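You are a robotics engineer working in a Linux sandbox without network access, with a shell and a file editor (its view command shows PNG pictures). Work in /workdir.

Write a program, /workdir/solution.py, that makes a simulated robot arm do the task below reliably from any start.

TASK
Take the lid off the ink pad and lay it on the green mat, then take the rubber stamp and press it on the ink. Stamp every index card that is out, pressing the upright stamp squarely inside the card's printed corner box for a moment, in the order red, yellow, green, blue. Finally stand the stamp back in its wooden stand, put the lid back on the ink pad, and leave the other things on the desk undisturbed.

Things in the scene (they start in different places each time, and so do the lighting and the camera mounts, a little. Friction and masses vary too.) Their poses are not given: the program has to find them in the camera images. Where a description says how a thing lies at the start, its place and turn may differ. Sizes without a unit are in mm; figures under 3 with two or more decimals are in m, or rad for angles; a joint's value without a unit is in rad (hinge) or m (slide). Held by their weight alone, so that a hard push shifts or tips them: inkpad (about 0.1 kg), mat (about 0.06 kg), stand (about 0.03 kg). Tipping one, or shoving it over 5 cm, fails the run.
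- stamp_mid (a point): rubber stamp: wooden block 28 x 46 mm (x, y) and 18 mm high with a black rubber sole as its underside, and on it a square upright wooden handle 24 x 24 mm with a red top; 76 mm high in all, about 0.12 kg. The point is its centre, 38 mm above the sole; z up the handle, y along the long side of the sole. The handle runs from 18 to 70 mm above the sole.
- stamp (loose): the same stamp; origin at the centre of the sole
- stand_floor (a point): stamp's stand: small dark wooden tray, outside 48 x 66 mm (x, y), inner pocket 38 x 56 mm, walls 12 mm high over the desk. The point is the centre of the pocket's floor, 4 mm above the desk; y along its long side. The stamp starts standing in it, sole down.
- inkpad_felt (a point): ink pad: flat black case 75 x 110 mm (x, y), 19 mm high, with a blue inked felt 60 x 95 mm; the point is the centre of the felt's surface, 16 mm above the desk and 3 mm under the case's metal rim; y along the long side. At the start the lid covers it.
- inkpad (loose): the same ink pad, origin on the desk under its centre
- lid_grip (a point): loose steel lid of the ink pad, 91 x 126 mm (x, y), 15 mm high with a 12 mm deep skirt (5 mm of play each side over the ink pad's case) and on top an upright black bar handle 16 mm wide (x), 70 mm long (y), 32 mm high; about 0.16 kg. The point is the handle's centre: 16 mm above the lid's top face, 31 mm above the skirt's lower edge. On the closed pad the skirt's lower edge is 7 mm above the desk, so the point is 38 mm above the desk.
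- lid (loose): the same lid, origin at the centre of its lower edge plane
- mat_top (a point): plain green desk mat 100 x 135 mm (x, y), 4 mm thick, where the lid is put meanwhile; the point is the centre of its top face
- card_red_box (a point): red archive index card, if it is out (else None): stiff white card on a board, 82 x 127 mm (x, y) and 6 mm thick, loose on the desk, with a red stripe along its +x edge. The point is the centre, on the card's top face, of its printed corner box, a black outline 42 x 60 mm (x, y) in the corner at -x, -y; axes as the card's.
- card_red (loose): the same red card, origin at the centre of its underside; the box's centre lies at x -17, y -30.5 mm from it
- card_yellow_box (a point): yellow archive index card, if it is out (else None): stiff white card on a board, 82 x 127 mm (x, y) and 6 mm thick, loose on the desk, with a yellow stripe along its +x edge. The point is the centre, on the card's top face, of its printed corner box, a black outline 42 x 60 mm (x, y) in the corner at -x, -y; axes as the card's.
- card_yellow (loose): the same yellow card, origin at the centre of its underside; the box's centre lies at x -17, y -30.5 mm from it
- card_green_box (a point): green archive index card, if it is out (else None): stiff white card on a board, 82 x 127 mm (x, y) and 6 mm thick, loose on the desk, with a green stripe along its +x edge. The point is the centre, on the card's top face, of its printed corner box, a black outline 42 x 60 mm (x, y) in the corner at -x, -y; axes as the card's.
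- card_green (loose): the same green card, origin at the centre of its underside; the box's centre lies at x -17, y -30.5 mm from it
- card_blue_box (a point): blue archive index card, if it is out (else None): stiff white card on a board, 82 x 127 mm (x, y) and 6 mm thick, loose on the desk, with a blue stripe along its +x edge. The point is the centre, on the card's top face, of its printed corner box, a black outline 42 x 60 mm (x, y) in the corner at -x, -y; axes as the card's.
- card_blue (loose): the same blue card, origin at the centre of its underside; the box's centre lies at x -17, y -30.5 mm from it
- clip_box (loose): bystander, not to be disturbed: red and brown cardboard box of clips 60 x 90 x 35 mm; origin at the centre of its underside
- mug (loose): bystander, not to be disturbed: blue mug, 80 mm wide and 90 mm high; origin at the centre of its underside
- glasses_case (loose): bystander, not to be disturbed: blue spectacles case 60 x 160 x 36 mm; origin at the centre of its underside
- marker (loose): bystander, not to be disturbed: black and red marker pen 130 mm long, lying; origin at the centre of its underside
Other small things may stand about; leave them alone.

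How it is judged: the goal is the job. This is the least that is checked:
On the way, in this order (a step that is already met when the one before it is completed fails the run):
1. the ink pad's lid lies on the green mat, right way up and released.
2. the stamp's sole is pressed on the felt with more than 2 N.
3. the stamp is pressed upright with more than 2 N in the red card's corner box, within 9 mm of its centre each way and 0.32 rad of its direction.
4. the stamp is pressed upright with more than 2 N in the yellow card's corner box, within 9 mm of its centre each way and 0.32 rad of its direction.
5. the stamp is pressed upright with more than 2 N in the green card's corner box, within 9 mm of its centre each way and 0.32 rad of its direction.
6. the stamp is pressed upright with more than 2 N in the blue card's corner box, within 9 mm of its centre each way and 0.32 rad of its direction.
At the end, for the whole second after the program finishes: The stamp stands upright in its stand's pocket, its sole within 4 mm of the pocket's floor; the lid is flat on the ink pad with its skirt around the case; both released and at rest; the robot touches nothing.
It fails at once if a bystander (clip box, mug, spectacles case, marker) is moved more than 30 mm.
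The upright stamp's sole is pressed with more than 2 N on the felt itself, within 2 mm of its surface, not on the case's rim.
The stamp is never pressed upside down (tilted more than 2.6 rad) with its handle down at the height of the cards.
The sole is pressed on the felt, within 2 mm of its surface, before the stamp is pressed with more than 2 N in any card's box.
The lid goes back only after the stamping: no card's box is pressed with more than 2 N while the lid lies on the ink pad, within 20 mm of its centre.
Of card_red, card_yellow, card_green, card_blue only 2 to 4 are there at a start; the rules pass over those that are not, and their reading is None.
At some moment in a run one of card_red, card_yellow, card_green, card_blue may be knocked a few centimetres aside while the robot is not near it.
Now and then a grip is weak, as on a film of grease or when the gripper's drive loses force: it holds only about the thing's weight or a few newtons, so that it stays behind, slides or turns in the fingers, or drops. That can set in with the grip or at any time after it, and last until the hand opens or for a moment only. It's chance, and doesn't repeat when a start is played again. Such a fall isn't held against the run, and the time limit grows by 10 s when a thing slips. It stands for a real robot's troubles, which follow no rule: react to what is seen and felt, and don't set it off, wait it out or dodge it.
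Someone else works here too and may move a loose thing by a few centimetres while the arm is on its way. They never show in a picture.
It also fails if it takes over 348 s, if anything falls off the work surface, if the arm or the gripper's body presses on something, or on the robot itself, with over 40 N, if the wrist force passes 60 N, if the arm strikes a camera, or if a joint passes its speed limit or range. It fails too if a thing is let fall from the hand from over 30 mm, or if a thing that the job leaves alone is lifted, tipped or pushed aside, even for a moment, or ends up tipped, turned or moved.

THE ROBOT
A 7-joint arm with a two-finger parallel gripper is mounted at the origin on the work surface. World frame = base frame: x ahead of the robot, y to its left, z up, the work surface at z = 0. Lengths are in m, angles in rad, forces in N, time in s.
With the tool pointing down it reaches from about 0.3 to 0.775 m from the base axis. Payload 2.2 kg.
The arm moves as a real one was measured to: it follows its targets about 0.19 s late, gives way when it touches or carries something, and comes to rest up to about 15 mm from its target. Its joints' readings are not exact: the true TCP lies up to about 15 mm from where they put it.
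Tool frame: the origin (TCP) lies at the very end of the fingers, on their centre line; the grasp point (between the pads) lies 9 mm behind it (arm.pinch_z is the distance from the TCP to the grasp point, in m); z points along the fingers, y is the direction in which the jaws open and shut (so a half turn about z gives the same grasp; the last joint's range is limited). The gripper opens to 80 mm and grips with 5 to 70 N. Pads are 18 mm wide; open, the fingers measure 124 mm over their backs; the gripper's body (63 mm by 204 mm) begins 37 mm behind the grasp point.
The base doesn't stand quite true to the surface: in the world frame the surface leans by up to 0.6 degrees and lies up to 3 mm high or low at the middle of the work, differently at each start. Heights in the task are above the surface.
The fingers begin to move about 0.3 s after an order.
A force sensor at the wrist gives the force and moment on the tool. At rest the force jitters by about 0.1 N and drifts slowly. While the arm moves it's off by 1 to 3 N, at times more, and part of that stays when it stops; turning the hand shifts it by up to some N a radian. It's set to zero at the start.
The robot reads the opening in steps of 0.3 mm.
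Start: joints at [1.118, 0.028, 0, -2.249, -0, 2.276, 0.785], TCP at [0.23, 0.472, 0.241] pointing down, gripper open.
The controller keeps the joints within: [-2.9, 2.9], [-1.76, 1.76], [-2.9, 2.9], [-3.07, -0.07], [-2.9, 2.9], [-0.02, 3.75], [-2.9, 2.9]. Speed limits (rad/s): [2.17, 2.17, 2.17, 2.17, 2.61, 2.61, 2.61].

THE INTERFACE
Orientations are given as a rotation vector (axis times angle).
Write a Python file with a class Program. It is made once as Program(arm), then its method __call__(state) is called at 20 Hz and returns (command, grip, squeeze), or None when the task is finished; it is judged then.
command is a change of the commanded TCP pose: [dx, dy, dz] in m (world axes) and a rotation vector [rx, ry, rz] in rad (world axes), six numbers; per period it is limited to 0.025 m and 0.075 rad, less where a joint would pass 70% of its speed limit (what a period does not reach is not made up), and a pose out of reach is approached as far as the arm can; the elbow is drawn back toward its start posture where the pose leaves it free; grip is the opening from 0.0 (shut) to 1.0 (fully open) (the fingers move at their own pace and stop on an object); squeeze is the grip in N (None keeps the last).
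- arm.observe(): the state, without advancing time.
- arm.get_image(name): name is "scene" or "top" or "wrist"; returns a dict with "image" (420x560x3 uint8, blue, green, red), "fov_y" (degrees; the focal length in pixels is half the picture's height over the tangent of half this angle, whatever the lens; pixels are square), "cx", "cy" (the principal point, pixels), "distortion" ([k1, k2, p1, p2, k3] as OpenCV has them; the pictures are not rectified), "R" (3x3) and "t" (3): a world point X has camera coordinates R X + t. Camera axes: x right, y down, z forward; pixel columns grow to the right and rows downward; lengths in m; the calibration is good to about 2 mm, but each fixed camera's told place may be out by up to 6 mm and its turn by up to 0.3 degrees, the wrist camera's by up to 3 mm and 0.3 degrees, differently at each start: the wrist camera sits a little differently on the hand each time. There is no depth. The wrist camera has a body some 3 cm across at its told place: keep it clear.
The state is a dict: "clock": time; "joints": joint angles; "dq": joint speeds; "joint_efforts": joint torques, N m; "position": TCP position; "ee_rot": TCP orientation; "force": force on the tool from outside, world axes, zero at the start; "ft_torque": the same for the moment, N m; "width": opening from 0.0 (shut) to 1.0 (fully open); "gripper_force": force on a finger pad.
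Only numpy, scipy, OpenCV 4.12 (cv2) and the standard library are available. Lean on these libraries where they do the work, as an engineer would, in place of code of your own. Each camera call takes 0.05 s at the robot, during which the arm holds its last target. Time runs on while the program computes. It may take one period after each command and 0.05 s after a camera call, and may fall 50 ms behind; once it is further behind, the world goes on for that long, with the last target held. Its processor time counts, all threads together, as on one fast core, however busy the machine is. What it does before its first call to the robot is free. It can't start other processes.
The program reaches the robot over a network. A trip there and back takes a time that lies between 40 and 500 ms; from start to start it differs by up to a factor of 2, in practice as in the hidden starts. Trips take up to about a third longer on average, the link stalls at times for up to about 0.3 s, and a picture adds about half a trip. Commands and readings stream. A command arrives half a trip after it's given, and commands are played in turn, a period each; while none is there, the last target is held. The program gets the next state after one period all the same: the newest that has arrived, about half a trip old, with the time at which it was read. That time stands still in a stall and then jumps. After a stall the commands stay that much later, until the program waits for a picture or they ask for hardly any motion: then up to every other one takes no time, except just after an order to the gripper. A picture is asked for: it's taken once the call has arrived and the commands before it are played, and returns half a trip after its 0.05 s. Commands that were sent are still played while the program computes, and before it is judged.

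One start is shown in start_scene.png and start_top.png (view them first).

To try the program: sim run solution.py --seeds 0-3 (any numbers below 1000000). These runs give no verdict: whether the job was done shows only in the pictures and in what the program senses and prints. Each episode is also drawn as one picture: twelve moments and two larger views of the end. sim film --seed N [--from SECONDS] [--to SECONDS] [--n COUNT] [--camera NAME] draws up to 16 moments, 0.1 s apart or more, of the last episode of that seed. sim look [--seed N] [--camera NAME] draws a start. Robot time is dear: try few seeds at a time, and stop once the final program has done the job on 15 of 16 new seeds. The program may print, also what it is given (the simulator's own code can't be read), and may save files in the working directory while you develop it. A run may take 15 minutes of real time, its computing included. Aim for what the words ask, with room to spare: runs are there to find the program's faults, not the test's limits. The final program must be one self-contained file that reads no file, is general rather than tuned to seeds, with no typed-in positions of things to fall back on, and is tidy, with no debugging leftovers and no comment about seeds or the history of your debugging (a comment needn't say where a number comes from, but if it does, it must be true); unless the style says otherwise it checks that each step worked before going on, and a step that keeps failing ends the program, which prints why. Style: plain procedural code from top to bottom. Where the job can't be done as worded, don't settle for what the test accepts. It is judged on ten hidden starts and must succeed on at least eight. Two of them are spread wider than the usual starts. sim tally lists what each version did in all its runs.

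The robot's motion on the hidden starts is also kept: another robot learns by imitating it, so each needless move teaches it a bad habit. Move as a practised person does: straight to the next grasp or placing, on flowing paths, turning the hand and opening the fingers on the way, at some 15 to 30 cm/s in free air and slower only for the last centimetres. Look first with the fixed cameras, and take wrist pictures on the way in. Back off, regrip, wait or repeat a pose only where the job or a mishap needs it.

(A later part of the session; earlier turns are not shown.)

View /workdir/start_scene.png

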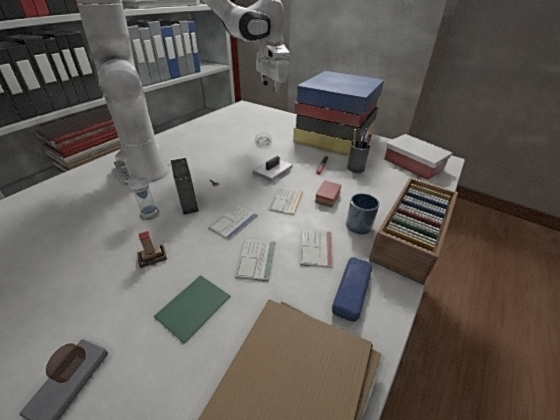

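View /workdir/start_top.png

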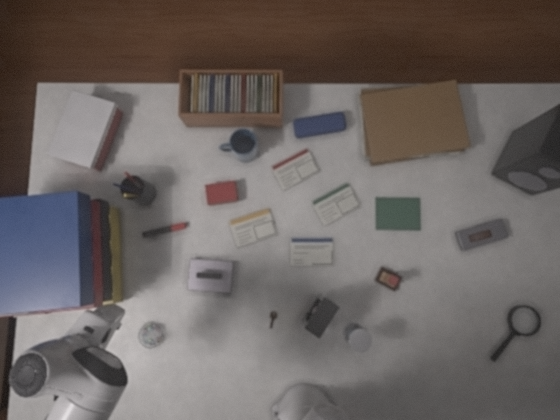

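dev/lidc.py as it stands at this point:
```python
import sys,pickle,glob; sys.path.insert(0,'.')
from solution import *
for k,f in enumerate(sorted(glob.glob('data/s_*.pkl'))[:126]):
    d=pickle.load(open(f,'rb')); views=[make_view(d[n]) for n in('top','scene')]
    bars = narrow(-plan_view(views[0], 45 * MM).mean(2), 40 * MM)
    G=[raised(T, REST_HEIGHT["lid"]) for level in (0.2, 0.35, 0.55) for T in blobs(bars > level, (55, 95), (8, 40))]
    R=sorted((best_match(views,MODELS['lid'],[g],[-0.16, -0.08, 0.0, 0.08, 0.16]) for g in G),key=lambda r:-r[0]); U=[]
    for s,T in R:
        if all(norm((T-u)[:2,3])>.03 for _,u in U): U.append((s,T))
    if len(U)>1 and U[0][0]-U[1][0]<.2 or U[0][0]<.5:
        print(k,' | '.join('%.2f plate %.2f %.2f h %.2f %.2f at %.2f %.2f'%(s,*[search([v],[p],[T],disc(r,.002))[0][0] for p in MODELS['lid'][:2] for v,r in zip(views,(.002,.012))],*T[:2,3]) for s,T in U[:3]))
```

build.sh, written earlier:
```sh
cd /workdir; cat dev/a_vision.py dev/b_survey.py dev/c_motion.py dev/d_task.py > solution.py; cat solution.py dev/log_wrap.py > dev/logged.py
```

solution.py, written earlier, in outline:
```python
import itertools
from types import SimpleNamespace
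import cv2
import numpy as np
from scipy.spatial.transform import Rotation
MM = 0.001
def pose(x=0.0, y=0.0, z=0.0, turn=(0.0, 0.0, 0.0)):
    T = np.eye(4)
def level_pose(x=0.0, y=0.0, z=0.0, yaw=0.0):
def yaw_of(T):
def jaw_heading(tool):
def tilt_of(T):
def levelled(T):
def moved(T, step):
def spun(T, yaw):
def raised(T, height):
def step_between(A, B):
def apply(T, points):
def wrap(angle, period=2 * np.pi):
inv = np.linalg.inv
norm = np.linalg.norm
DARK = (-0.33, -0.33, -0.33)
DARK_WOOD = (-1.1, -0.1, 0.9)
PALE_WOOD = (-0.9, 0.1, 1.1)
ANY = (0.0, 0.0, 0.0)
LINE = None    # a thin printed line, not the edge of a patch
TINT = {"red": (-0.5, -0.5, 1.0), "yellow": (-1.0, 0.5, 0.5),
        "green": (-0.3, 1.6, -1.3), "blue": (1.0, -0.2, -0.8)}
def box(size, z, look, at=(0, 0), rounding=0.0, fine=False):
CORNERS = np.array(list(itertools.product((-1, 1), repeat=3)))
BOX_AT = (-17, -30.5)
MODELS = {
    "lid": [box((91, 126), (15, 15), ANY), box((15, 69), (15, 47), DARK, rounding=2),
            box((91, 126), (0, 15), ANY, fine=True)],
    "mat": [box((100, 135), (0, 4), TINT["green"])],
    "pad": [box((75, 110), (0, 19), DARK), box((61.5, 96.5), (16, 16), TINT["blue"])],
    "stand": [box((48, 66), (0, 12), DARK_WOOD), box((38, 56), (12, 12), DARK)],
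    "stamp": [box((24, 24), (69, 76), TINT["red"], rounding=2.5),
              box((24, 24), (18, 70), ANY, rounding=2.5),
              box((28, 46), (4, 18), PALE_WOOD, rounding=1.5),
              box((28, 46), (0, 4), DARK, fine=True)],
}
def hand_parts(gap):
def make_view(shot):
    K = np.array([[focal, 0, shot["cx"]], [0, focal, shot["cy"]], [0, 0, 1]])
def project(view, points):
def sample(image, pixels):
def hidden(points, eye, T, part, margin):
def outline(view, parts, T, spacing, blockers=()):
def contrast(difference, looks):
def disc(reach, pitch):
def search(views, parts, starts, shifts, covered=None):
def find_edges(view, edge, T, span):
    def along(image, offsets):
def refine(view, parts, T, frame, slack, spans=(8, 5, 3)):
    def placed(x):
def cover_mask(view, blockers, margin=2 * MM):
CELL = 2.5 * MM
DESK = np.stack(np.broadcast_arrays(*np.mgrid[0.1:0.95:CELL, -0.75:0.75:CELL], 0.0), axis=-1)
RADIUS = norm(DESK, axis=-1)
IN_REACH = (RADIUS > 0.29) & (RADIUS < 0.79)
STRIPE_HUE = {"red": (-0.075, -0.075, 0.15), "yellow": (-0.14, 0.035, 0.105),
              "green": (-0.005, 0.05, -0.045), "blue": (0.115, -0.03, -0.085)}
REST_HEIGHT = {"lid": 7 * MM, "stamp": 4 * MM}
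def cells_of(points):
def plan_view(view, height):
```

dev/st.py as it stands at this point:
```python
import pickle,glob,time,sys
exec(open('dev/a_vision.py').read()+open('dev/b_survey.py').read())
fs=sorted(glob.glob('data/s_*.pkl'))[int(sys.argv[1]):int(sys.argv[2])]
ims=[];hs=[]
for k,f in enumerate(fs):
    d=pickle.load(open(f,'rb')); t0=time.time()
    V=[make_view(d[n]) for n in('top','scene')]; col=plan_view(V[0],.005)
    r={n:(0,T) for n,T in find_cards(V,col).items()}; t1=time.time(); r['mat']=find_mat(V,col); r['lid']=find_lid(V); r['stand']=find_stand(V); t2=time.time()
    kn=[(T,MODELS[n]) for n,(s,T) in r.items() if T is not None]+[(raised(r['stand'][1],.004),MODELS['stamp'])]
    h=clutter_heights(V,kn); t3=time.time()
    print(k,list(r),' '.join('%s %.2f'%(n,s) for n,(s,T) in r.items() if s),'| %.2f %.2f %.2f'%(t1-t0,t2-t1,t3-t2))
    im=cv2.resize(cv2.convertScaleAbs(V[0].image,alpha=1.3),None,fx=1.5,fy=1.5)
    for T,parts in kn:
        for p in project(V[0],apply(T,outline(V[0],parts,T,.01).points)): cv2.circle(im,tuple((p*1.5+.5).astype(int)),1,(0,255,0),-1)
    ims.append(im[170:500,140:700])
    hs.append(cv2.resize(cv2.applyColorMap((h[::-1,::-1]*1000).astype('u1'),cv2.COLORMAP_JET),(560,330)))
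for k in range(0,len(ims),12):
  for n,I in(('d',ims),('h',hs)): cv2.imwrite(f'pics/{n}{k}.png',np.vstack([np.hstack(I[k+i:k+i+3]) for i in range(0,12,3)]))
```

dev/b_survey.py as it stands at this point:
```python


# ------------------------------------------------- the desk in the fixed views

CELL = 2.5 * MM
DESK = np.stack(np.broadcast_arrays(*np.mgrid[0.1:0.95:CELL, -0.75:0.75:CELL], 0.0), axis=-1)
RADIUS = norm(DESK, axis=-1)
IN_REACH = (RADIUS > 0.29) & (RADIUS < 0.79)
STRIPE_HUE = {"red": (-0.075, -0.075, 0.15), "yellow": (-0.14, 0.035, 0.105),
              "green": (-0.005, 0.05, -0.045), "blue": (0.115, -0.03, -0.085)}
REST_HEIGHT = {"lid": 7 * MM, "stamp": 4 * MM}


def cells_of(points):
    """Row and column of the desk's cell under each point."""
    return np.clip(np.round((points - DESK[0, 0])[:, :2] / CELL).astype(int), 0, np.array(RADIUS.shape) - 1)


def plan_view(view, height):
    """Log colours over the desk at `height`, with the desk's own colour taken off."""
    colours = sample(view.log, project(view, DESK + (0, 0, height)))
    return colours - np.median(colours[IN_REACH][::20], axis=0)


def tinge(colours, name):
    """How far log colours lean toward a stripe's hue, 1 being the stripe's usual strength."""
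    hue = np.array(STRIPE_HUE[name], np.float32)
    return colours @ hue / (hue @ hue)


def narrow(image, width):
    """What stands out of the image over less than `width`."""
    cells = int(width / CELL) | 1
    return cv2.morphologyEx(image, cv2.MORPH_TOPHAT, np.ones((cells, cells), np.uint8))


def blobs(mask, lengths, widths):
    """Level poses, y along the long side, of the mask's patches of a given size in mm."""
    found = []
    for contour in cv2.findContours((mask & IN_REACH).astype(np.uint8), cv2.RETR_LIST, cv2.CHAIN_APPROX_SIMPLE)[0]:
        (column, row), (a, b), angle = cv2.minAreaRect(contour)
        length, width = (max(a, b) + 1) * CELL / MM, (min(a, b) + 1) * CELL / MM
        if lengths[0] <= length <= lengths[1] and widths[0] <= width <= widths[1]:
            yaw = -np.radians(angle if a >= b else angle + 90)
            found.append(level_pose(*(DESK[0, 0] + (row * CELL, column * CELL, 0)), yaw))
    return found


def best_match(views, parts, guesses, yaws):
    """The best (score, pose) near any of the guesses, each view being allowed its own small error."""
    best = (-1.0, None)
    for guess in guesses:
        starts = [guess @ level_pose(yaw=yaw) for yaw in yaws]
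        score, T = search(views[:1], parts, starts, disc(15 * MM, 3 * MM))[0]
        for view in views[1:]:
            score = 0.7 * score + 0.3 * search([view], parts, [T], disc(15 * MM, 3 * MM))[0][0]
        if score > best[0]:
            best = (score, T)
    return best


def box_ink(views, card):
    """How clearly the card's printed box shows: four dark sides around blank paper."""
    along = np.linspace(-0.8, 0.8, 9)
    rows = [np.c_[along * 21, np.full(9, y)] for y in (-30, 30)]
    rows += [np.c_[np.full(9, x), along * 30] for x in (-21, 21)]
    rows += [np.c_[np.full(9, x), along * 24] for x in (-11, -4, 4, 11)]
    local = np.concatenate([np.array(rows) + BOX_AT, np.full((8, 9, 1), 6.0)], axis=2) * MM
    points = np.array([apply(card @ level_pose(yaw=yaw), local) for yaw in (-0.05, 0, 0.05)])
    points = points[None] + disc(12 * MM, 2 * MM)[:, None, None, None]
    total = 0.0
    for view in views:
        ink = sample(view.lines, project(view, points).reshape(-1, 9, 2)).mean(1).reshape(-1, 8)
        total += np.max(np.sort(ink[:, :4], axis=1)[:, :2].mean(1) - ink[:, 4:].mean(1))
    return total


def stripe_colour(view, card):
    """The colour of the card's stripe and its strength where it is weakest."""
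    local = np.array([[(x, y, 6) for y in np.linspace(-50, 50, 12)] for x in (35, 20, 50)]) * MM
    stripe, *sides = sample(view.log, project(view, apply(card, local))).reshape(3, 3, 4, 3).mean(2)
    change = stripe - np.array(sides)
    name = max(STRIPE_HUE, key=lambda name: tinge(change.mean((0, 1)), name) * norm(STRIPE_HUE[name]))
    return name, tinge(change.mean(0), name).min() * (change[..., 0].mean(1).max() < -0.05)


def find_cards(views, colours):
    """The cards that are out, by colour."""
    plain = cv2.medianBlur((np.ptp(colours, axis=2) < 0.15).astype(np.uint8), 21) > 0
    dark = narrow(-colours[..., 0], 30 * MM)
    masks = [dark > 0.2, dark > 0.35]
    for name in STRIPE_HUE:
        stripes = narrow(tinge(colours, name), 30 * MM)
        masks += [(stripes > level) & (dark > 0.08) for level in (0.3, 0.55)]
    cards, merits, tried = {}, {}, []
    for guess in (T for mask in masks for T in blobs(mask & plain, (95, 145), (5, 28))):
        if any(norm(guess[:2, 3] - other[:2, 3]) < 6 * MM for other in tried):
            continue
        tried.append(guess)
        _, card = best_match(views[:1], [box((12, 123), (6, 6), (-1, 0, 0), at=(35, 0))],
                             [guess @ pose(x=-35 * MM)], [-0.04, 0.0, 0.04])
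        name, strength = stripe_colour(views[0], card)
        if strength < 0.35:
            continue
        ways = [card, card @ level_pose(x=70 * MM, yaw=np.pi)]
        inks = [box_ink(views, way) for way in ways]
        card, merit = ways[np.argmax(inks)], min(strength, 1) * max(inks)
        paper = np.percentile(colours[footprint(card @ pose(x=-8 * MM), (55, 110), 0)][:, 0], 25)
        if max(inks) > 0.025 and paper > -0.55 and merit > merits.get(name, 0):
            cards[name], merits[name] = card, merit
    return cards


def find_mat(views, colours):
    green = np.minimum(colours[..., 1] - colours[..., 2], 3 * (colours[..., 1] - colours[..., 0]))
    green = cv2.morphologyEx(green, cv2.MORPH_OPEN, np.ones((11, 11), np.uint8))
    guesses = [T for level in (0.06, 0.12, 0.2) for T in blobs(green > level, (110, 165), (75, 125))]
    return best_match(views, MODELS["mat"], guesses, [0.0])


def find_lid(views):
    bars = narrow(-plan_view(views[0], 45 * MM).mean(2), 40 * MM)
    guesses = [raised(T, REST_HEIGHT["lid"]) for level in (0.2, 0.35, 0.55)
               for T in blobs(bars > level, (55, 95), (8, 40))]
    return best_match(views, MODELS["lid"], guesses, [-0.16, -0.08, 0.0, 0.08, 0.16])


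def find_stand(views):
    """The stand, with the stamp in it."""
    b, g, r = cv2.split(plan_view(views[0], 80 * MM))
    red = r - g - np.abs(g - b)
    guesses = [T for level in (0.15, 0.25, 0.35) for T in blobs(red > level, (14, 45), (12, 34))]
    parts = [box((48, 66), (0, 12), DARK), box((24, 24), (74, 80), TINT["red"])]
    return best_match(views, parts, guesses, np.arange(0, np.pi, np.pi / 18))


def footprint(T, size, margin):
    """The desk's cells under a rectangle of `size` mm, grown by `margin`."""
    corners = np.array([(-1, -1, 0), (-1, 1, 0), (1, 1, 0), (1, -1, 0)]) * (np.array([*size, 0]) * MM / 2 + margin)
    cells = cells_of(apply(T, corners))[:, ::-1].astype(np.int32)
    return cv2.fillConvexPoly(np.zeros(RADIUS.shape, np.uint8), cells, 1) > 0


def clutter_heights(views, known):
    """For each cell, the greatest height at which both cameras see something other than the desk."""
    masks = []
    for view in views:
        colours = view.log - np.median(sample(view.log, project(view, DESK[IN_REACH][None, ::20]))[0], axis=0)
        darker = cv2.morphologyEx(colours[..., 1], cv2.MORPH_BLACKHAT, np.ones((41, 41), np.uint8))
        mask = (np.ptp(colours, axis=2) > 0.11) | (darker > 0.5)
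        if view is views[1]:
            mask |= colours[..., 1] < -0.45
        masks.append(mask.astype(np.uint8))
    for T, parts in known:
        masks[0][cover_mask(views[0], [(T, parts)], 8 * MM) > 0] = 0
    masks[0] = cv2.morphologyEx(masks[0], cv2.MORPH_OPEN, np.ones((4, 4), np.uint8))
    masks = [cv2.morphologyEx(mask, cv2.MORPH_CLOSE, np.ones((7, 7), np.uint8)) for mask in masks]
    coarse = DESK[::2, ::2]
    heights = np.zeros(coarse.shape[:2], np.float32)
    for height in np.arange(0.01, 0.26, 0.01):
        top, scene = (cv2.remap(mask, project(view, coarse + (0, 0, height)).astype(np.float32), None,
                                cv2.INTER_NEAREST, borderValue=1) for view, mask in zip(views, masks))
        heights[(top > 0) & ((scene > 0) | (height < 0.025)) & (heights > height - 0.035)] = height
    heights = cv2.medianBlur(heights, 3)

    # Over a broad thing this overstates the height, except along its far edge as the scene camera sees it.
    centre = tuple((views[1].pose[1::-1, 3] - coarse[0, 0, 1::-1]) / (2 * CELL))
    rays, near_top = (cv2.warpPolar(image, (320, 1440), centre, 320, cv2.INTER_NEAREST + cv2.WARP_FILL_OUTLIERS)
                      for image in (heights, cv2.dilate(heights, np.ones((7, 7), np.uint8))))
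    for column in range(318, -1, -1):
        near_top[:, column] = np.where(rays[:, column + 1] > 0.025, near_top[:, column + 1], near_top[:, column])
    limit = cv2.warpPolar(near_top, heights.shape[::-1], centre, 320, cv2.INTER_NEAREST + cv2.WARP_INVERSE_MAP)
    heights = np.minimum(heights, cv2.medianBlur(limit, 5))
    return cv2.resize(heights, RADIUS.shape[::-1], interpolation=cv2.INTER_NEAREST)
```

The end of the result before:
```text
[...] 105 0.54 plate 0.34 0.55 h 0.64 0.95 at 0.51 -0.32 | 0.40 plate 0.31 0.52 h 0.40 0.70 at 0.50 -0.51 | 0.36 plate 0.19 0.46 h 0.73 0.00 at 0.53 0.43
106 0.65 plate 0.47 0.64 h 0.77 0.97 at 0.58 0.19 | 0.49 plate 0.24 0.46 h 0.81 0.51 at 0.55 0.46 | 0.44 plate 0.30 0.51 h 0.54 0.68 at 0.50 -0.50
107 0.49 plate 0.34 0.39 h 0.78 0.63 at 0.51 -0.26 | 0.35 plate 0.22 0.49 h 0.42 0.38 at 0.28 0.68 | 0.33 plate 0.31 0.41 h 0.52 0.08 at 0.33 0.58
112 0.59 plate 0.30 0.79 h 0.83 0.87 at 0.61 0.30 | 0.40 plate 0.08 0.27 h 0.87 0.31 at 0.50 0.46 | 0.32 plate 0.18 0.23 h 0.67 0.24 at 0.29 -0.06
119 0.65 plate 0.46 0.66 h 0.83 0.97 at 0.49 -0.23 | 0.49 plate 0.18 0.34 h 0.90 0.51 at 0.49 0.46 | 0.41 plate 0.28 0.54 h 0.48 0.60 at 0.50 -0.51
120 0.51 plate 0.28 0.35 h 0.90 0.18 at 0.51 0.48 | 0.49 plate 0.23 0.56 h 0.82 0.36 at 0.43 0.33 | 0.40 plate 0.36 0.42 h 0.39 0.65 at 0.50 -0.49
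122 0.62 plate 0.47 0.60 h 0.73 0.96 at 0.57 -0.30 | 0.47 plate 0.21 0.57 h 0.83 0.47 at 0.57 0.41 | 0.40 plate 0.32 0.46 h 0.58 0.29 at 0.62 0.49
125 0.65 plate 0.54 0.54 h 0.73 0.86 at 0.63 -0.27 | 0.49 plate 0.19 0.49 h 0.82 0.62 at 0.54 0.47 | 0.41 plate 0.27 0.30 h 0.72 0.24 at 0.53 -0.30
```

```bash
cd /workdir && cat > dev/lidc.py <<'E'
import sys,pickle,glob; sys.path.insert(0,'.')
from solution import *
from multiprocessing import Pool
def one(f):
    d=pickle.load(open(f,'rb')); views=[make_view(d[n]) for n in('top','scene')]
    bars = narrow(-plan_view(views[0], 45 * MM).mean(2), 40 * MM)
    G=[raised(T, REST_HEIGHT["lid"]) for level in (0.2, 0.35, 0.55) for T in blobs(bars > level, (55, 95), (8, 40))]
    R=sorted((best_match(views,MODELS['lid'],[g],[-0.16, -0.08, 0.0, 0.08, 0.16]) for g in G),key=lambda r:-r[0]); U=[]
    for s,T in R:
        if all(norm((T-u)[:2,3])>.03 for _,u in U): U.append((s,T))
    return U
fs=sorted(glob.glob('data/s_*.pkl'))[:126]
A=Pool().map(one,fs); pickle.dump(A,open('data/lidc.pkl','wb')); rows=[]
g=np.stack(np.broadcast_arrays(*np.mgrid[-.075:.075:.001,-.1:.1:.001],.015),-1)
for k in (90,120,89,107,54,57,4,45):
    d=pickle.load(open(fs[k],'rb')); views=[make_view(d[n]) for n in('top','scene')]
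    rows.append(np.hstack([np.clip(sample(v.image,project(v,apply(T,g)))*1.4,0,255).astype('u1') for s,T in (A[k]*2)[:4] for v in views]))
cv2.imwrite('pics/show.png',np.vstack(rows))
E
OPENBLAS_NUM_THREADS=1 python3 dev/lidc.py
```

View /workdir/pics/show.png

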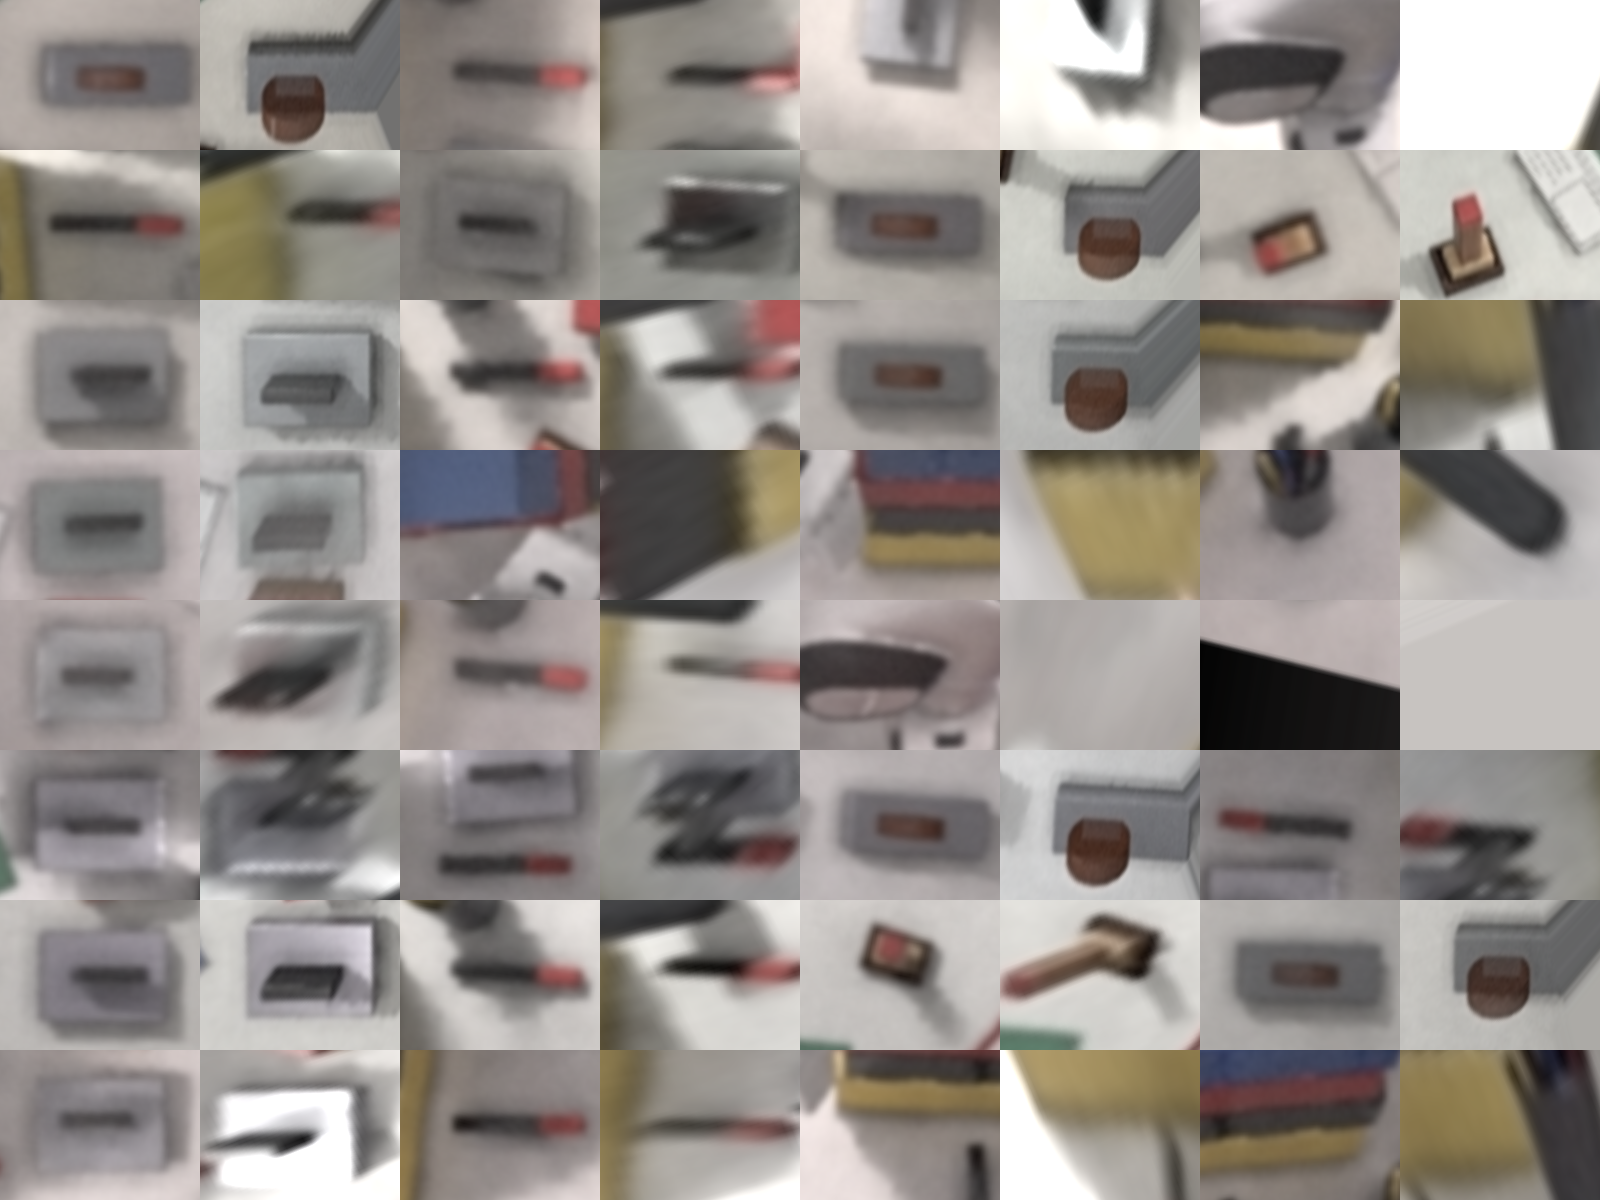

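```bash
cd /workdir && python3 - <<'E'
import sys; sys.path.insert(0,'dev')
s=open('dev/b_survey.py').read()
a=s.index("def find_lid"); b=s.index("def find_stand")
s=s[:a]+'''def find_lid(views):
    """The lid: a dark bar, with something brighter on all four sides, on a colourless plate."""
    colours = cv2.blur(plan_view(views[0], 48 * MM), (3, 3))
    grey = colours.mean(2)
    coloured = cv2.dilate((np.ptp(colours, axis=2) > 0.25).astype(np.uint8), np.ones((21, 21), np.uint8))
    rows, columns = np.nonzero(IN_REACH & (coloured == 0) & (narrow(-grey, 45 * MM) > 0.08))
    yaws, bars = np.arange(24) * np.pi / 24, []
    for yaw in yaws:
        def mean_at(xs, ys):
            shifts = apply(level_pose(yaw=yaw), np.array([(x, y, 0) for x in xs for y in ys])) * MM / CELL
            return sample(grey, np.c_[columns, rows][None] + shifts[:, None, 1::-1]).mean(0)
        along = (-28, -14, 0, 14, 28)
        around = [mean_at([x], along) for x in (-22, 22)] + [mean_at([0], [y]) for y in (-50, 50)]
        bars.append(np.sort(around, axis=0)[:3].mean(0) - np.max([mean_at([0], [y - 5, y + 5]) for y in (-22, 0, 22)], 0))
    bars, places, guesses = np.array(bars), DESK[rows, columns], []
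    for _ in range(5):
        turn, index = np.unravel_index(bars.argmax(), bars.shape)
        guesses.append(level_pose(*places[index, :2], REST_HEIGHT["lid"], yaws[turn]))
        bars[:, norm(places - places[index], axis=1) < 40 * MM] = -1
    ring = [guess for guess in guesses if np.ptp(colours[footprint(guess, (60, 125), 0)], axis=1).max() < 0.3]
    return best_match(views, MODELS["lid"], ring, [-0.08, 0.0, 0.08])


'''+s[b:]
open('dev/b_survey.py','w').write(s)
E
sh dev/build.sh; cat > dev/lidd.py <<'E'
import sys,pickle,glob,time; sys.path.insert(0,'.')
import solution
from solution import *
from multiprocessing import Pool
bm=best_match
def one(f):
    d=pickle.load(open(f,'rb')); views=[make_view(d[n]) for n in('top','scene')]
    solution.best_match=lambda v,p,G,y:sorted((bm(v,p,[g],y)+(i,) for i,g in enumerate(G)),key=lambda r:-r[0]); t=time.time()
    R=find_lid(views); t=time.time()-t; c=cv2.blur(plan_view(views[0], 48 * MM), (3, 3))
    return R,t,np.ptp(c[footprint(R[0][1], (60, 125), 0)], axis=1).max() if R else 9
fs=sorted(glob.glob('data/s_*.pkl'))[:126]; A=pickle.load(open('data/lidc.pkl','rb')); B=Pool().map(one,fs)
for k,(a,(b,t,c)) in enumerate(zip(A,B)):
    if not b or norm((a[0][1]-b[0][1])[:2,3])>.008 or b[0][0]<.48 or len(b)>1 and b[0][0]-b[1][0]<.17 or b[0][2]>0 or c>.22: print(k,'old %.2f %.2f %.2f |'%(a[0][0],*a[0][1][:2,3]),' | '.join('%.2f #%d %.2f %.2f'%(s,i,*T[:2,3]) for s,T,i in b),'chroma %.2f'%c)
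print(np.percentile([b[1] for b in B],[50,100]))
E
OPENBLAS_NUM_THREADS=1 python3 dev/lidd.py
```

```text
0 old 0.68 0.54 0.34 | 0.68 #3 0.54 0.34 | 0.33 #2 0.14 0.62 | 0.25 #0 0.25 -0.58 | 0.24 #1 0.18 -0.54 chroma 0.07
1 old 0.59 0.37 0.35 | 0.30 #1 0.30 -0.05 | 0.29 #2 0.12 0.75 | 0.26 #0 0.25 -0.57 | 0.25 #3 0.26 -0.63 chroma 0.19
2 old 0.65 0.63 0.33 | 0.34 #2 0.13 -0.75 | 0.33 #3 0.19 -0.76 | 0.26 #0 0.26 -0.58 | 0.25 #1 0.19 -0.54 chroma 0.03
3 old 0.60 0.58 0.18 | 0.31 #2 0.14 0.61 | 0.26 #3 0.25 -0.64 | 0.25 #1 0.18 -0.54 | 0.24 #0 0.25 -0.58 chroma 0.06
4 old 0.64 0.50 -0.25 | 0.64 #2 0.51 -0.25 | 0.27 #0 0.25 -0.58 | 0.26 #3 0.24 -0.63 | 0.23 #1 0.17 -0.54 chroma 0.07
5 old 0.61 0.57 0.23 | 0.31 #2 0.15 0.61 | 0.27 #3 0.24 -0.64 | 0.26 #0 0.17 -0.54 | 0.25 #1 0.24 -0.58 chroma 0.06
6 old 0.59 0.40 -0.32 | 0.31 #2 0.15 0.62 | 0.27 #3 0.10 0.53 | 0.25 #0 0.25 -0.58 | 0.23 #1 0.18 -0.54 chroma 0.05
7 old 0.53 0.53 -0.33 | 0.32 #4 0.28 -0.75 | 0.31 #1 0.23 -0.75 | 0.27 #0 0.12 0.62 | 0.23 #3 0.18 -0.55 | 0.23 #2 0.25 -0.59 chroma 0.02
8 old 0.61 0.49 -0.34 | 0.60 #2 0.49 -0.34 | 0.27 #3 0.13 0.60 | 0.26 #1 0.18 -0.54 | 0.24 #0 0.25 -0.58 chroma 0.10
9 old 0.68 0.44 0.18 | 0.68 #2 0.44 0.18 | 0.28 #4 0.11 0.52 | 0.27 #3 0.25 -0.64 | 0.25 #1 0.19 -0.54 | 0.23 #0 0.25 -0.58 chroma 0.09
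10 old 0.58 0.63 0.21 | 0.28 #3 0.25 -0.64 | 0.27 #2 0.14 0.62 | 0.25 #0 0.25 -0.58 | 0.23 #1 0.18 -0.54 chroma 0.03
11 old 0.62 0.40 -0.33 | 0.62 #3 0.40 -0.33 | 0.28 #4 0.09 0.52 | 0.28 #2 0.24 -0.64 | 0.25 #0 0.17 -0.55 | 0.24 #1 0.25 -0.58 chroma 0.06
12 old 0.61 0.61 -0.27 | 0.61 #3 0.61 -0.27 | 0.26 #0 0.26 -0.58 | 0.25 #2 0.25 -0.64 | 0.23 #1 0.18 -0.54 chroma 0.04
13 old 0.59 0.39 -0.22 | 0.60 #1 0.39 -0.21 | 0.35 #3 0.28 -0.75 | 0.30 #2 0.30 -0.06 | 0.25 #0 0.25 -0.58 chroma 0.04
16 old 0.65 0.52 -0.30 | 0.66 #1 0.52 -0.30 | 0.27 #3 0.24 -0.65 | 0.26 #0 0.25 -0.59 | 0.25 #2 0.17 -0.54 chroma 0.06
17 old 0.61 0.54 -0.34 | 0.32 #3 0.25 0.56 | 0.24 #2 0.26 -0.63 | 0.24 #1 0.18 -0.53 | 0.23 #0 0.25 -0.57 chroma 0.06
18 old 0.60 0.35 0.26 | 0.30 #2 0.14 0.60 | 0.27 #0 0.18 -0.53 | 0.26 #3 0.25 -0.63 | 0.26 #1 0.25 -0.58 chroma 0.08
19 old 0.63 0.36 0.35 | 0.30 #3 0.34 0.28 | 0.28 #2 0.26 -0.63 | 0.27 #4 0.28 -0.58 | 0.25 #0 0.19 -0.53 | 0.24 #1 0.26 -0.57 chroma 0.05
20 old 0.51 0.53 -0.32 | 0.30 #3 0.14 0.59 | 0.27 #2 0.24 -0.65 | 0.24 #1 0.18 -0.55 | 0.23 #0 0.25 -0.59 chroma 0.07
21 old 0.64 0.48 -0.24 | 0.63 #4 0.48 -0.24 | 0.34 #3 0.22 -0.75 | 0.28 #2 0.26 -0.64 | 0.28 #1 0.26 -0.58 | 0.25 #0 0.18 -0.53 chroma 0.07
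22 old 0.63 0.62 0.27 | 0.28 #3 0.26 -0.64 | 0.28 #2 0.14 0.62 | 0.27 #1 0.18 -0.54 | 0.25 #0 0.25 -0.58 chroma 0.03
23 old 0.58 0.51 -0.31 | 0.33 #3 0.15 0.60 | 0.33 #2 0.17 -0.76 | 0.31 #4 0.12 -0.76 | 0.26 #0 0.25 -0.59 | 0.25 #1 0.17 -0.54 chroma 0.06
24 old 0.59 0.41 -0.24 | 0.31 #2 0.27 -0.75 | 0.27 #3 0.25 -0.64 | 0.26 #0 0.24 -0.58 | 0.24 #1 0.17 -0.54 chroma 0.02
25 old 0.59 0.51 -0.30 | 0.57 #2 0.51 -0.30 | 0.30 #3 0.16 0.60 | 0.26 #0 0.19 -0.54 | 0.25 #1 0.26 -0.59 chroma 0.07
26 old 0.62 0.56 -0.30 | 0.61 #4 0.56 -0.30 | 0.32 #2 0.14 0.62 | 0.29 #3 0.26 -0.63 | 0.26 #0 0.25 -0.57 | 0.25 #1 0.17 -0.53 chroma 0.05
28 old 0.64 0.57 -0.34 | 0.64 #1 0.57 -0.34 | 0.26 #3 0.24 -0.64 | 0.26 #0 0.25 -0.58 | 0.23 #2 0.18 -0.54 chroma 0.03
29 old 0.68 0.37 -0.39 | 0.67 #3 0.37 -0.40 | 0.31 #4 0.30 -0.06 | 0.30 #2 0.13 0.61 | 0.25 #0 0.25 -0.58 | 0.24 #1 0.18 -0.54 chroma 0.07
30 old 0.60 0.38 -0.36 | 0.60 #2 0.38 -0.36 | 0.26 #3 0.13 0.61 | 0.24 #0 0.25 -0.58 | 0.23 #1 0.18 -0.54 chroma 0.07
31 old 0.60 0.52 -0.34 | 0.60 #2 0.52 -0.34 | 0.35 #4 0.23 -0.77 | 0.34 #3 0.12 -0.76 | 0.25 #1 0.19 -0.53 | 0.25 #0 0.26 -0.58 chroma 0.03
32 old 0.68 0.54 -0.22 | 0.68 #3 0.54 -0.21 | 0.28 #0 0.25 -0.57 | 0.28 #2 0.26 -0.64 | 0.26 #1 0.17 -0.54 chroma 0.02
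33 old 0.58 0.42 -0.32 | 0.58 #4 0.42 -0.31 | 0.31 #2 0.13 0.62 | 0.27 #3 0.26 -0.66 | 0.25 #0 0.25 -0.58 | 0.23 #1 0.17 -0.55 chroma 0.06
34 old 0.58 0.56 0.21 | 0.33 #2 0.15 -0.75 | 0.33 #1 0.18 -0.75 | 0.33 #0 0.22 -0.76 | 0.32 #3 0.27 -0.76 | 0.20 #4 0.25 -0.58 chroma 0.03
35 old 0.57 0.62 -0.26 | 0.28 #2 0.25 -0.66 | 0.25 #0 0.25 -0.58 | 0.23 #1 0.18 -0.54 | 0.23 #3 0.28 -0.59 chroma 0.03
36 old 0.60 0.36 0.27 | 0.59 #4 0.36 0.27 | 0.27 #3 0.25 -0.65 | 0.27 #1 0.20 -0.58 | 0.26 #2 0.25 -0.59 | 0.25 #0 0.18 -0.54 chroma 0.07
37 old 0.54 0.33 0.28 | 0.32 #1 0.15 0.60 | 0.25 #0 0.25 -0.58 | 0.24 #3 0.25 -0.64 | 0.23 #2 0.18 -0.53 chroma 0.06
38 old 0.65 0.57 0.18 | 0.29 #3 0.10 0.51 | 0.28 #2 0.15 0.59 | 0.26 #1 0.19 -0.54 | 0.23 #0 0.26 -0.58 chroma 0.07
40 old 0.55 0.59 -0.32 | 0.26 #2 0.25 -0.66 | 0.25 #3 0.13 0.59 | 0.24 #0 0.24 -0.59 | 0.23 #1 0.17 -0.54 chroma 0.02
41 old 0.56 0.56 -0.33 | 0.28 #3 0.09 0.52 | 0.26 #2 0.24 -0.64 | 0.26 #0 0.25 -0.58 | 0.24 #1 0.17 -0.54 chroma 0.06
42 old 0.57 0.54 0.21 | 0.27 #2 0.26 -0.64 | 0.26 #0 0.17 -0.55 | 0.25 #3 0.27 -0.59 | 0.24 #1 0.25 -0.58 chroma 0.02
43 old 0.54 0.56 -0.35 | 0.32 #0 0.11 -0.77 | 0.31 #2 0.14 0.60 | 0.28 #3 0.30 -0.06 | 0.22 #1 0.25 -0.59 chroma 0.08
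44 old 0.59 0.41 -0.34 | 0.58 #2 0.41 -0.33 | 0.29 #3 0.14 0.60 | 0.26 #0 0.26 -0.58 | 0.25 #4 0.26 -0.64 | 0.24 #1 0.18 -0.54 chroma 0.04
45 old 0.58 0.53 0.29 | 0.30 #3 0.13 0.76 | 0.27 #1 0.15 0.62 | 0.24 #0 0.26 -0.59 | 0.23 #2 0.19 -0.55 chroma 0.05
46 old 0.64 0.60 -0.34 | 0.63 #2 0.60 -0.33 | 0.28 #3 0.15 0.60 | 0.26 #4 0.13 0.73 | 0.24 #1 0.18 -0.54 | 0.23 #0 0.25 -0.58 chroma 0.09
48 old 0.70 0.48 0.32 | 0.70 #1 0.48 0.33 | 0.31 #3 0.14 0.60 | 0.25 #2 0.19 -0.54 | 0.25 #0 0.26 -0.58 chroma 0.09
49 old 0.61 0.54 0.35 | 0.59 #2 0.54 0.35 | 0.27 #3 0.25 -0.64 | 0.25 #0 0.18 -0.54 | 0.23 #1 0.25 -0.58 chroma 0.04
50 old 0.57 0.42 -0.30 | 0.54 #2 0.42 -0.31 | 0.26 #3 0.12 0.62 | 0.25 #0 0.25 -0.59 | 0.24 #1 0.18 -0.54 chroma 0.02
51 old 0.60 0.45 -0.34 | 0.27 #3 0.14 0.61 | 0.27 #1 0.18 -0.53 | 0.26 #2 0.09 0.73 | 0.24 #0 0.25 -0.57 chroma 0.06
52 old 0.59 0.44 0.17 | 0.58 #2 0.44 0.17 | 0.35 #3 0.21 -0.76 | 0.28 #4 0.13 0.60 | 0.26 #0 0.25 -0.59 | 0.25 #1 0.18 -0.54 chroma 0.09
53 old 0.60 0.40 0.25 | 0.60 #3 0.40 0.25 | 0.29 #2 0.12 -0.76 | 0.25 #0 0.25 -0.59 | 0.25 #1 0.18 -0.55 chroma 0.08
54 old 0.52 0.34 0.25 | 0.32 #2 0.21 -0.75 | 0.27 #3 0.14 0.60 | 0.25 #4 0.25 -0.65 | 0.25 #0 0.26 -0.59 | 0.24 #1 0.19 -0.55 chroma 0.05
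55 old 0.69 0.60 -0.37 | 0.67 #1 0.60 -0.36 | 0.32 #2 0.16 -0.75 | 0.27 #3 0.17 -0.53 | 0.26 #0 0.24 -0.58 chroma 0.03
56 old 0.61 0.64 -0.20 | 0.61 #2 0.64 -0.20 | 0.28 #3 0.25 -0.65 | 0.24 #1 0.18 -0.55 | 0.24 #0 0.25 -0.59 chroma 0.05
57 old 0.63 0.52 0.36 | 0.62 #2 0.53 0.36 | 0.27 #0 0.18 -0.53 | 0.27 #3 0.26 -0.64 | 0.26 #1 0.25 -0.58 chroma 0.05
59 old 0.58 0.41 0.30 | 0.34 #2 0.22 -0.76 | 0.34 #3 0.12 -0.76 | 0.27 #4 0.15 0.60 | 0.26 #1 0.18 -0.55 | 0.24 #0 0.25 -0.59 chroma 0.06
60 old 0.73 0.57 0.32 | 0.72 #1 0.57 0.32 | 0.33 #3 0.13 -0.75 | 0.30 #0 0.25 -0.59 | 0.30 #2 0.17 -0.55 | 0.28 #4 0.24 -0.64 chroma 0.12
61 old 0.60 0.52 -0.35 | 0.60 #2 0.53 -0.35 | 0.26 #1 0.18 -0.53 | 0.26 #3 0.13 0.62 | 0.24 #0 0.25 -0.57 chroma 0.10
62 old 0.60 0.49 0.29 | 0.26 #3 0.25 -0.64 | 0.26 #2 0.14 0.61 | 0.24 #0 0.25 -0.58 | 0.24 #1 0.18 -0.54 chroma 0.02
63 old 0.63 0.48 0.23 | 0.64 #2 0.49 0.23 | 0.33 #1 0.15 0.61 | 0.28 #0 0.25 -0.57 | 0.26 #3 0.18 -0.53 | 0.25 #4 0.26 -0.63 chroma 0.06
64 old 0.80 0.39 0.33 | 0.79 #1 0.39 0.33 | 0.28 #3 0.09 0.52 | 0.24 #0 0.25 -0.58 | 0.23 #2 0.19 -0.54 chroma 0.07
65 old 0.59 0.54 -0.34 | 0.58 #2 0.55 -0.34 | 0.26 #3 0.13 0.61 | 0.26 #0 0.25 -0.58 | 0.25 #1 0.18 -0.54 chroma 0.09
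66 old 0.72 0.35 0.38 | 0.70 #3 0.35 0.38 | 0.31 #0 0.34 0.30 | 0.27 #4 0.15 0.61 | 0.23 #2 0.18 -0.53 | 0.23 #1 0.25 -0.58 chroma 0.08
67 old 0.59 0.40 0.36 | 0.32 #3 0.19 -0.76 | 0.29 #1 0.12 -0.76 | 0.25 #2 0.17 -0.54 | 0.24 #0 0.25 -0.58 chroma 0.06
68 old 0.55 0.32 0.34 | 0.28 #2 0.13 0.61 | 0.26 #0 0.25 -0.58 | 0.26 #3 0.26 -0.64 | 0.25 #1 0.18 -0.54 chroma 0.03
69 old 0.58 0.39 0.37 | 0.58 #4 0.39 0.37 | 0.28 #2 0.30 -0.07 | 0.27 #1 0.14 0.75 | 0.24 #0 0.25 -0.59 | 0.23 #3 0.17 -0.55 chroma 0.04
70 old 0.59 0.56 -0.19 | 0.60 #3 0.56 -0.19 | 0.29 #2 0.13 0.60 | 0.27 #0 0.18 -0.55 | 0.26 #1 0.25 -0.59 chroma 0.09
71 old 0.56 0.44 0.28 | 0.29 #3 0.29 -0.06 | 0.27 #2 0.25 -0.64 | 0.25 #1 0.18 -0.54 | 0.24 #0 0.25 -0.58 chroma 0.13
72 old 0.53 0.53 -0.33 | 0.29 #1 0.18 -0.54 | 0.28 #2 0.25 -0.64 | 0.26 #0 0.25 -0.58 | 0.25 #3 0.28 -0.59 chroma 0.02
73 old 0.62 0.54 0.21 | 0.61 #2 0.54 0.21 | 0.33 #4 0.11 -0.77 | 0.27 #3 0.25 -0.64 | 0.25 #0 0.25 -0.58 | 0.25 #1 0.18 -0.53 chroma 0.05
74 old 0.52 0.42 -0.28 | 0.27 #3 0.09 0.75 | 0.24 #4 0.25 -0.64 | 0.24 #2 0.14 0.62 | 0.22 #0 0.25 -0.58 | 0.21 #1 0.18 -0.54 chroma 0.05
75 old 0.63 0.63 -0.24 | 0.33 #2 0.12 -0.76 | 0.33 #4 0.20 -0.76 | 0.27 #3 0.24 -0.64 | 0.27 #0 0.25 -0.58 | 0.26 #1 0.17 -0.54 chroma 0.07
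76 old 0.58 0.35 -0.22 | 0.42 #3 0.59 0.46 | 0.29 #0 0.25 -0.59 | 0.28 #2 0.24 -0.65 | 0.26 #1 0.18 -0.54 chroma 0.04
77 old 0.62 0.47 -0.29 | 0.31 #1 0.13 0.60 | 0.30 #3 0.13 -0.77 | 0.25 #2 0.17 -0.55 | 0.25 #0 0.25 -0.59 chroma 0.10
78 old 0.62 0.54 0.31 | 0.62 #2 0.54 0.31 | 0.33 #3 0.56 0.24 | 0.27 #0 0.25 -0.58 | 0.26 #1 0.18 -0.54 chroma 0.07
79 old 0.68 0.51 0.40 | 0.32 #3 0.53 0.33 | 0.26 #0 0.25 -0.63 | 0.24 #2 0.25 -0.57 | 0.22 #1 0.18 -0.53 chroma 0.04
80 old 0.53 0.45 -0.20 | 0.28 #3 0.14 0.62 | 0.25 #2 0.25 -0.63 | 0.23 #0 0.25 -0.57 | 0.23 #1 0.18 -0.54 chroma 0.05
81 old 0.63 0.59 -0.26 | 0.63 #3 0.59 -0.26 | 0.27 #4 0.25 -0.63 | 0.27 #2 0.09 0.53 | 0.26 #1 0.18 -0.54 | 0.24 #0 0.25 -0.57 chroma 0.06
82 old 0.62 0.51 0.41 | 0.30 #2 0.26 -0.66 | 0.28 #3 0.14 0.61 | 0.26 #0 0.18 -0.54 | 0.24 #1 0.25 -0.59 | 0.22 #4 0.28 -0.60 chroma 0.02
83 old 0.60 0.54 -0.28 | 0.36 #2 0.27 -0.75 | 0.35 #3 0.13 0.75 | 0.26 #1 0.25 -0.64 | 0.26 #0 0.25 -0.58 chroma 0.04
84 old 0.54 0.51 -0.32 | 0.33 #0 0.25 -0.75 | 0.27 #4 0.12 0.62 | 0.24 #3 0.25 -0.63 | 0.23 #2 0.18 -0.53 | 0.23 #1 0.25 -0.58 chroma 0.05
85 old 0.59 0.56 -0.24 | 0.58 #4 0.56 -0.24 | 0.28 #0 0.19 -0.55 | 0.27 #3 0.25 -0.65 | 0.27 #1 0.21 -0.58 | 0.26 #2 0.26 -0.59 chroma 0.04
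86 old 0.60 0.45 -0.24 | 0.59 #2 0.45 -0.24 | 0.26 #3 0.24 -0.64 | 0.25 #1 0.17 -0.54 | 0.24 #0 0.25 -0.58 | 0.22 #4 0.20 -0.56 chroma 0.07
87 old 0.63 0.64 -0.31 | 0.61 #3 0.64 -0.31 | 0.27 #0 0.25 -0.58 | 0.27 #2 0.18 -0.55 | 0.27 #1 0.24 -0.63 chroma 0.08
88 old 0.63 0.62 -0.25 | 0.62 #3 0.62 -0.25 | 0.27 #4 0.25 -0.64 | 0.26 #1 0.13 0.64 | 0.25 #2 0.18 -0.54 | 0.25 #0 0.25 -0.58 chroma 0.04
89 old 0.53 0.60 -0.33 | 0.53 #3 0.61 -0.33 | 0.28 #1 0.26 -0.57 | 0.28 #2 0.19 -0.53 | 0.23 #0 0.10 0.50 chroma 0.06
90 old 0.38 0.50 -0.51 | 0.26 #2 0.14 0.62 | 0.26 #3 0.25 -0.64 | 0.24 #0 0.26 -0.59 | 0.23 #1 0.18 -0.54 chroma 0.06
91 old 0.52 0.50 -0.23 | 0.53 #3 0.50 -0.23 | 0.27 #4 0.13 0.61 | 0.25 #1 0.18 -0.53 | 0.23 #2 0.28 -0.59 | 0.23 #0 0.25 -0.58 chroma 0.07
92 old 0.62 0.66 0.23 | 0.62 #1 0.66 0.23 | 0.26 #3 0.24 -0.64 | 0.26 #2 0.17 -0.54 | 0.26 #0 0.24 -0.58 chroma 0.08
93 old 0.71 0.48 0.40 | 0.36 #3 0.48 0.32 | 0.27 #2 0.25 -0.64 | 0.25 #1 0.18 -0.55 | 0.25 #0 0.25 -0.58 chroma 0.06
94 old 0.62 0.65 0.23 | 0.63 #2 0.65 0.23 | 0.30 #0 0.25 -0.58 | 0.29 #3 0.26 -0.63 | 0.26 #1 0.18 -0.54 chroma 0.05
95 old 0.52 0.55 -0.19 | 0.27 #2 0.15 0.62 | 0.25 #1 0.19 -0.54 | 0.24 #3 0.25 -0.64 | 0.23 #0 0.26 -0.58 chroma 0.07
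96 old 0.62 0.55 -0.21 | 0.63 #2 0.55 -0.21 | 0.31 #1 0.30 -0.07 | 0.25 #0 0.26 -0.58 | 0.23 #3 0.18 -0.55 chroma 0.06
97 old 0.67 0.61 -0.31 | 0.67 #1 0.61 -0.31 | 0.25 #2 0.17 -0.54 | 0.25 #3 0.24 -0.64 | 0.23 #0 0.24 -0.58 chroma 0.08
98 old 0.63 0.55 0.26 | 0.33 #3 0.30 -0.05 | 0.27 #2 0.13 0.64 | 0.25 #0 0.25 -0.57 | 0.23 #1 0.18 -0.53 chroma 0.13
99 old 0.60 0.63 -0.20 | 0.59 #2 0.63 -0.20 | 0.26 #3 0.25 -0.65 | 0.23 #0 0.25 -0.59 | 0.23 #4 0.28 -0.60 | 0.23 #1 0.18 -0.55 chroma 0.06
100 old 0.53 0.56 0.36 | 0.36 #3 0.19 -0.76 | 0.31 #2 0.12 -0.75 | 0.25 #1 0.17 -0.54 | 0.24 #0 0.24 -0.58 chroma 0.06
101 old 0.60 0.38 0.20 | 0.59 #2 0.38 0.21 | 0.26 #3 0.25 -0.64 | 0.26 #1 0.18 -0.54 | 0.24 #0 0.25 -0.58 chroma 0.08
102 old 0.67 0.38 -0.32 | 0.28 #2 0.26 -0.58 | 0.28 #0 0.18 -0.54 | 0.27 #3 0.26 -0.63 | 0.25 #1 0.21 -0.56 chroma 0.02
103 old 0.59 0.54 -0.19 | 0.31 #3 0.23 -0.75 | 0.29 #0 0.25 -0.58 | 0.28 #2 0.24 -0.63 | 0.28 #1 0.17 -0.54 chroma 0.04
105 old 0.54 0.51 -0.32 | 0.41 #1 0.75 0.25 | 0.26 #4 0.14 0.62 | 0.23 #3 0.25 -0.65 | 0.22 #0 0.18 -0.54 | 0.21 #2 0.25 -0.59 chroma 0.19
106 old 0.65 0.58 0.19 | 0.65 #3 0.58 0.19 | 0.32 #4 0.31 -0.06 | 0.27 #0 0.19 -0.53 | 0.27 #2 0.26 -0.64 | 0.26 #1 0.26 -0.58 chroma 0.04
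107 old 0.49 0.51 -0.26 | 0.29 #2 0.15 0.62 | 0.25 #1 0.18 -0.54 | 0.24 #0 0.25 -0.58 | 0.24 #3 0.25 -0.64 chroma 0.04
108 old 0.62 0.58 0.34 | 0.62 #3 0.58 0.34 | 0.26 #2 0.25 -0.65 | 0.25 #1 0.18 -0.54 | 0.25 #0 0.25 -0.59 chroma 0.07
110 old 0.74 0.54 0.34 | 0.74 #1 0.54 0.34 | 0.29 #3 0.14 0.61 | 0.26 #2 0.18 -0.54 | 0.24 #4 0.24 -0.64 | 0.22 #0 0.25 -0.58 chroma 0.06
111 old 0.63 0.58 0.30 | 0.62 #3 0.58 0.30 | 0.28 #2 0.14 0.61 | 0.25 #0 0.25 -0.58 | 0.25 #1 0.18 -0.54 chroma 0.07
112 old 0.59 0.61 0.30 | 0.58 #2 0.61 0.30 | 0.27 #3 0.12 0.61 | 0.26 #0 0.18 -0.54 | 0.25 #1 0.25 -0.58 chroma 0.07
113 old 0.58 0.59 -0.37 | 0.57 #2 0.59 -0.37 | 0.25 #3 0.24 -0.63 | 0.22 #0 0.25 -0.58 | 0.21 #1 0.17 -0.54 chroma 0.03
114 old 0.63 0.65 0.31 | 0.64 #3 0.65 0.31 | 0.28 #2 0.09 0.51 | 0.25 #0 0.26 -0.58 | 0.24 #1 0.19 -0.54 chroma 0.08
115 old 0.64 0.56 -0.34 | 0.64 #3 0.56 -0.34 | 0.31 #4 0.10 0.52 | 0.28 #2 0.25 -0.65 | 0.28 #1 0.18 -0.55 | 0.25 #0 0.25 -0.59 chroma 0.07
117 old 0.67 0.60 0.17 | 0.67 #2 0.61 0.17 | 0.35 #3 0.21 -0.76 | 0.28 #1 0.25 -0.58 | 0.25 #0 0.17 -0.54 chroma 0.06
118 old 0.68 0.37 0.22 | 0.67 #1 0.37 0.22 | 0.27 #0 0.25 -0.58 | 0.26 #2 0.17 -0.54 | 0.26 #3 0.24 -0.64 chroma 0.06
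120 old 0.51 0.51 0.48 | 0.28 #2 0.14 0.63 | 0.28 #1 0.18 -0.52 | 0.26 #0 0.25 -0.57 | 0.26 #3 0.25 -0.62 chroma 0.07
121 old 0.58 0.58 -0.32 | 0.36 #1 0.19 -0.75 | 0.36 #2 0.24 -0.76 | 0.24 #4 0.13 0.61 | 0.22 #3 0.18 -0.54 | 0.21 #0 0.25 -0.59 chroma 0.06
122 old 0.62 0.57 -0.30 | 0.62 #3 0.57 -0.30 | 0.33 #2 0.15 0.62 | 0.26 #1 0.18 -0.54 | 0.24 #0 0.25 -0.58 chroma 0.06
123 old 0.65 0.64 0.29 | 0.65 #2 0.64 0.29 | 0.26 #3 0.27 -0.63 | 0.24 #1 0.18 -0.54 | 0.24 #0 0.26 -0.58 | 0.24 #4 0.11 0.53 chroma 0.05
125 old 0.65 0.63 -0.27 | 0.35 #4 0.16 0.62 | 0.34 #3 0.26 -0.64 | 0.29 #2 0.09 0.52 | 0.28 #1 0.26 -0.57 | 0.26 #0 0.18 -0.53 chroma 0.06
[0.21982622 0.46965885]
```

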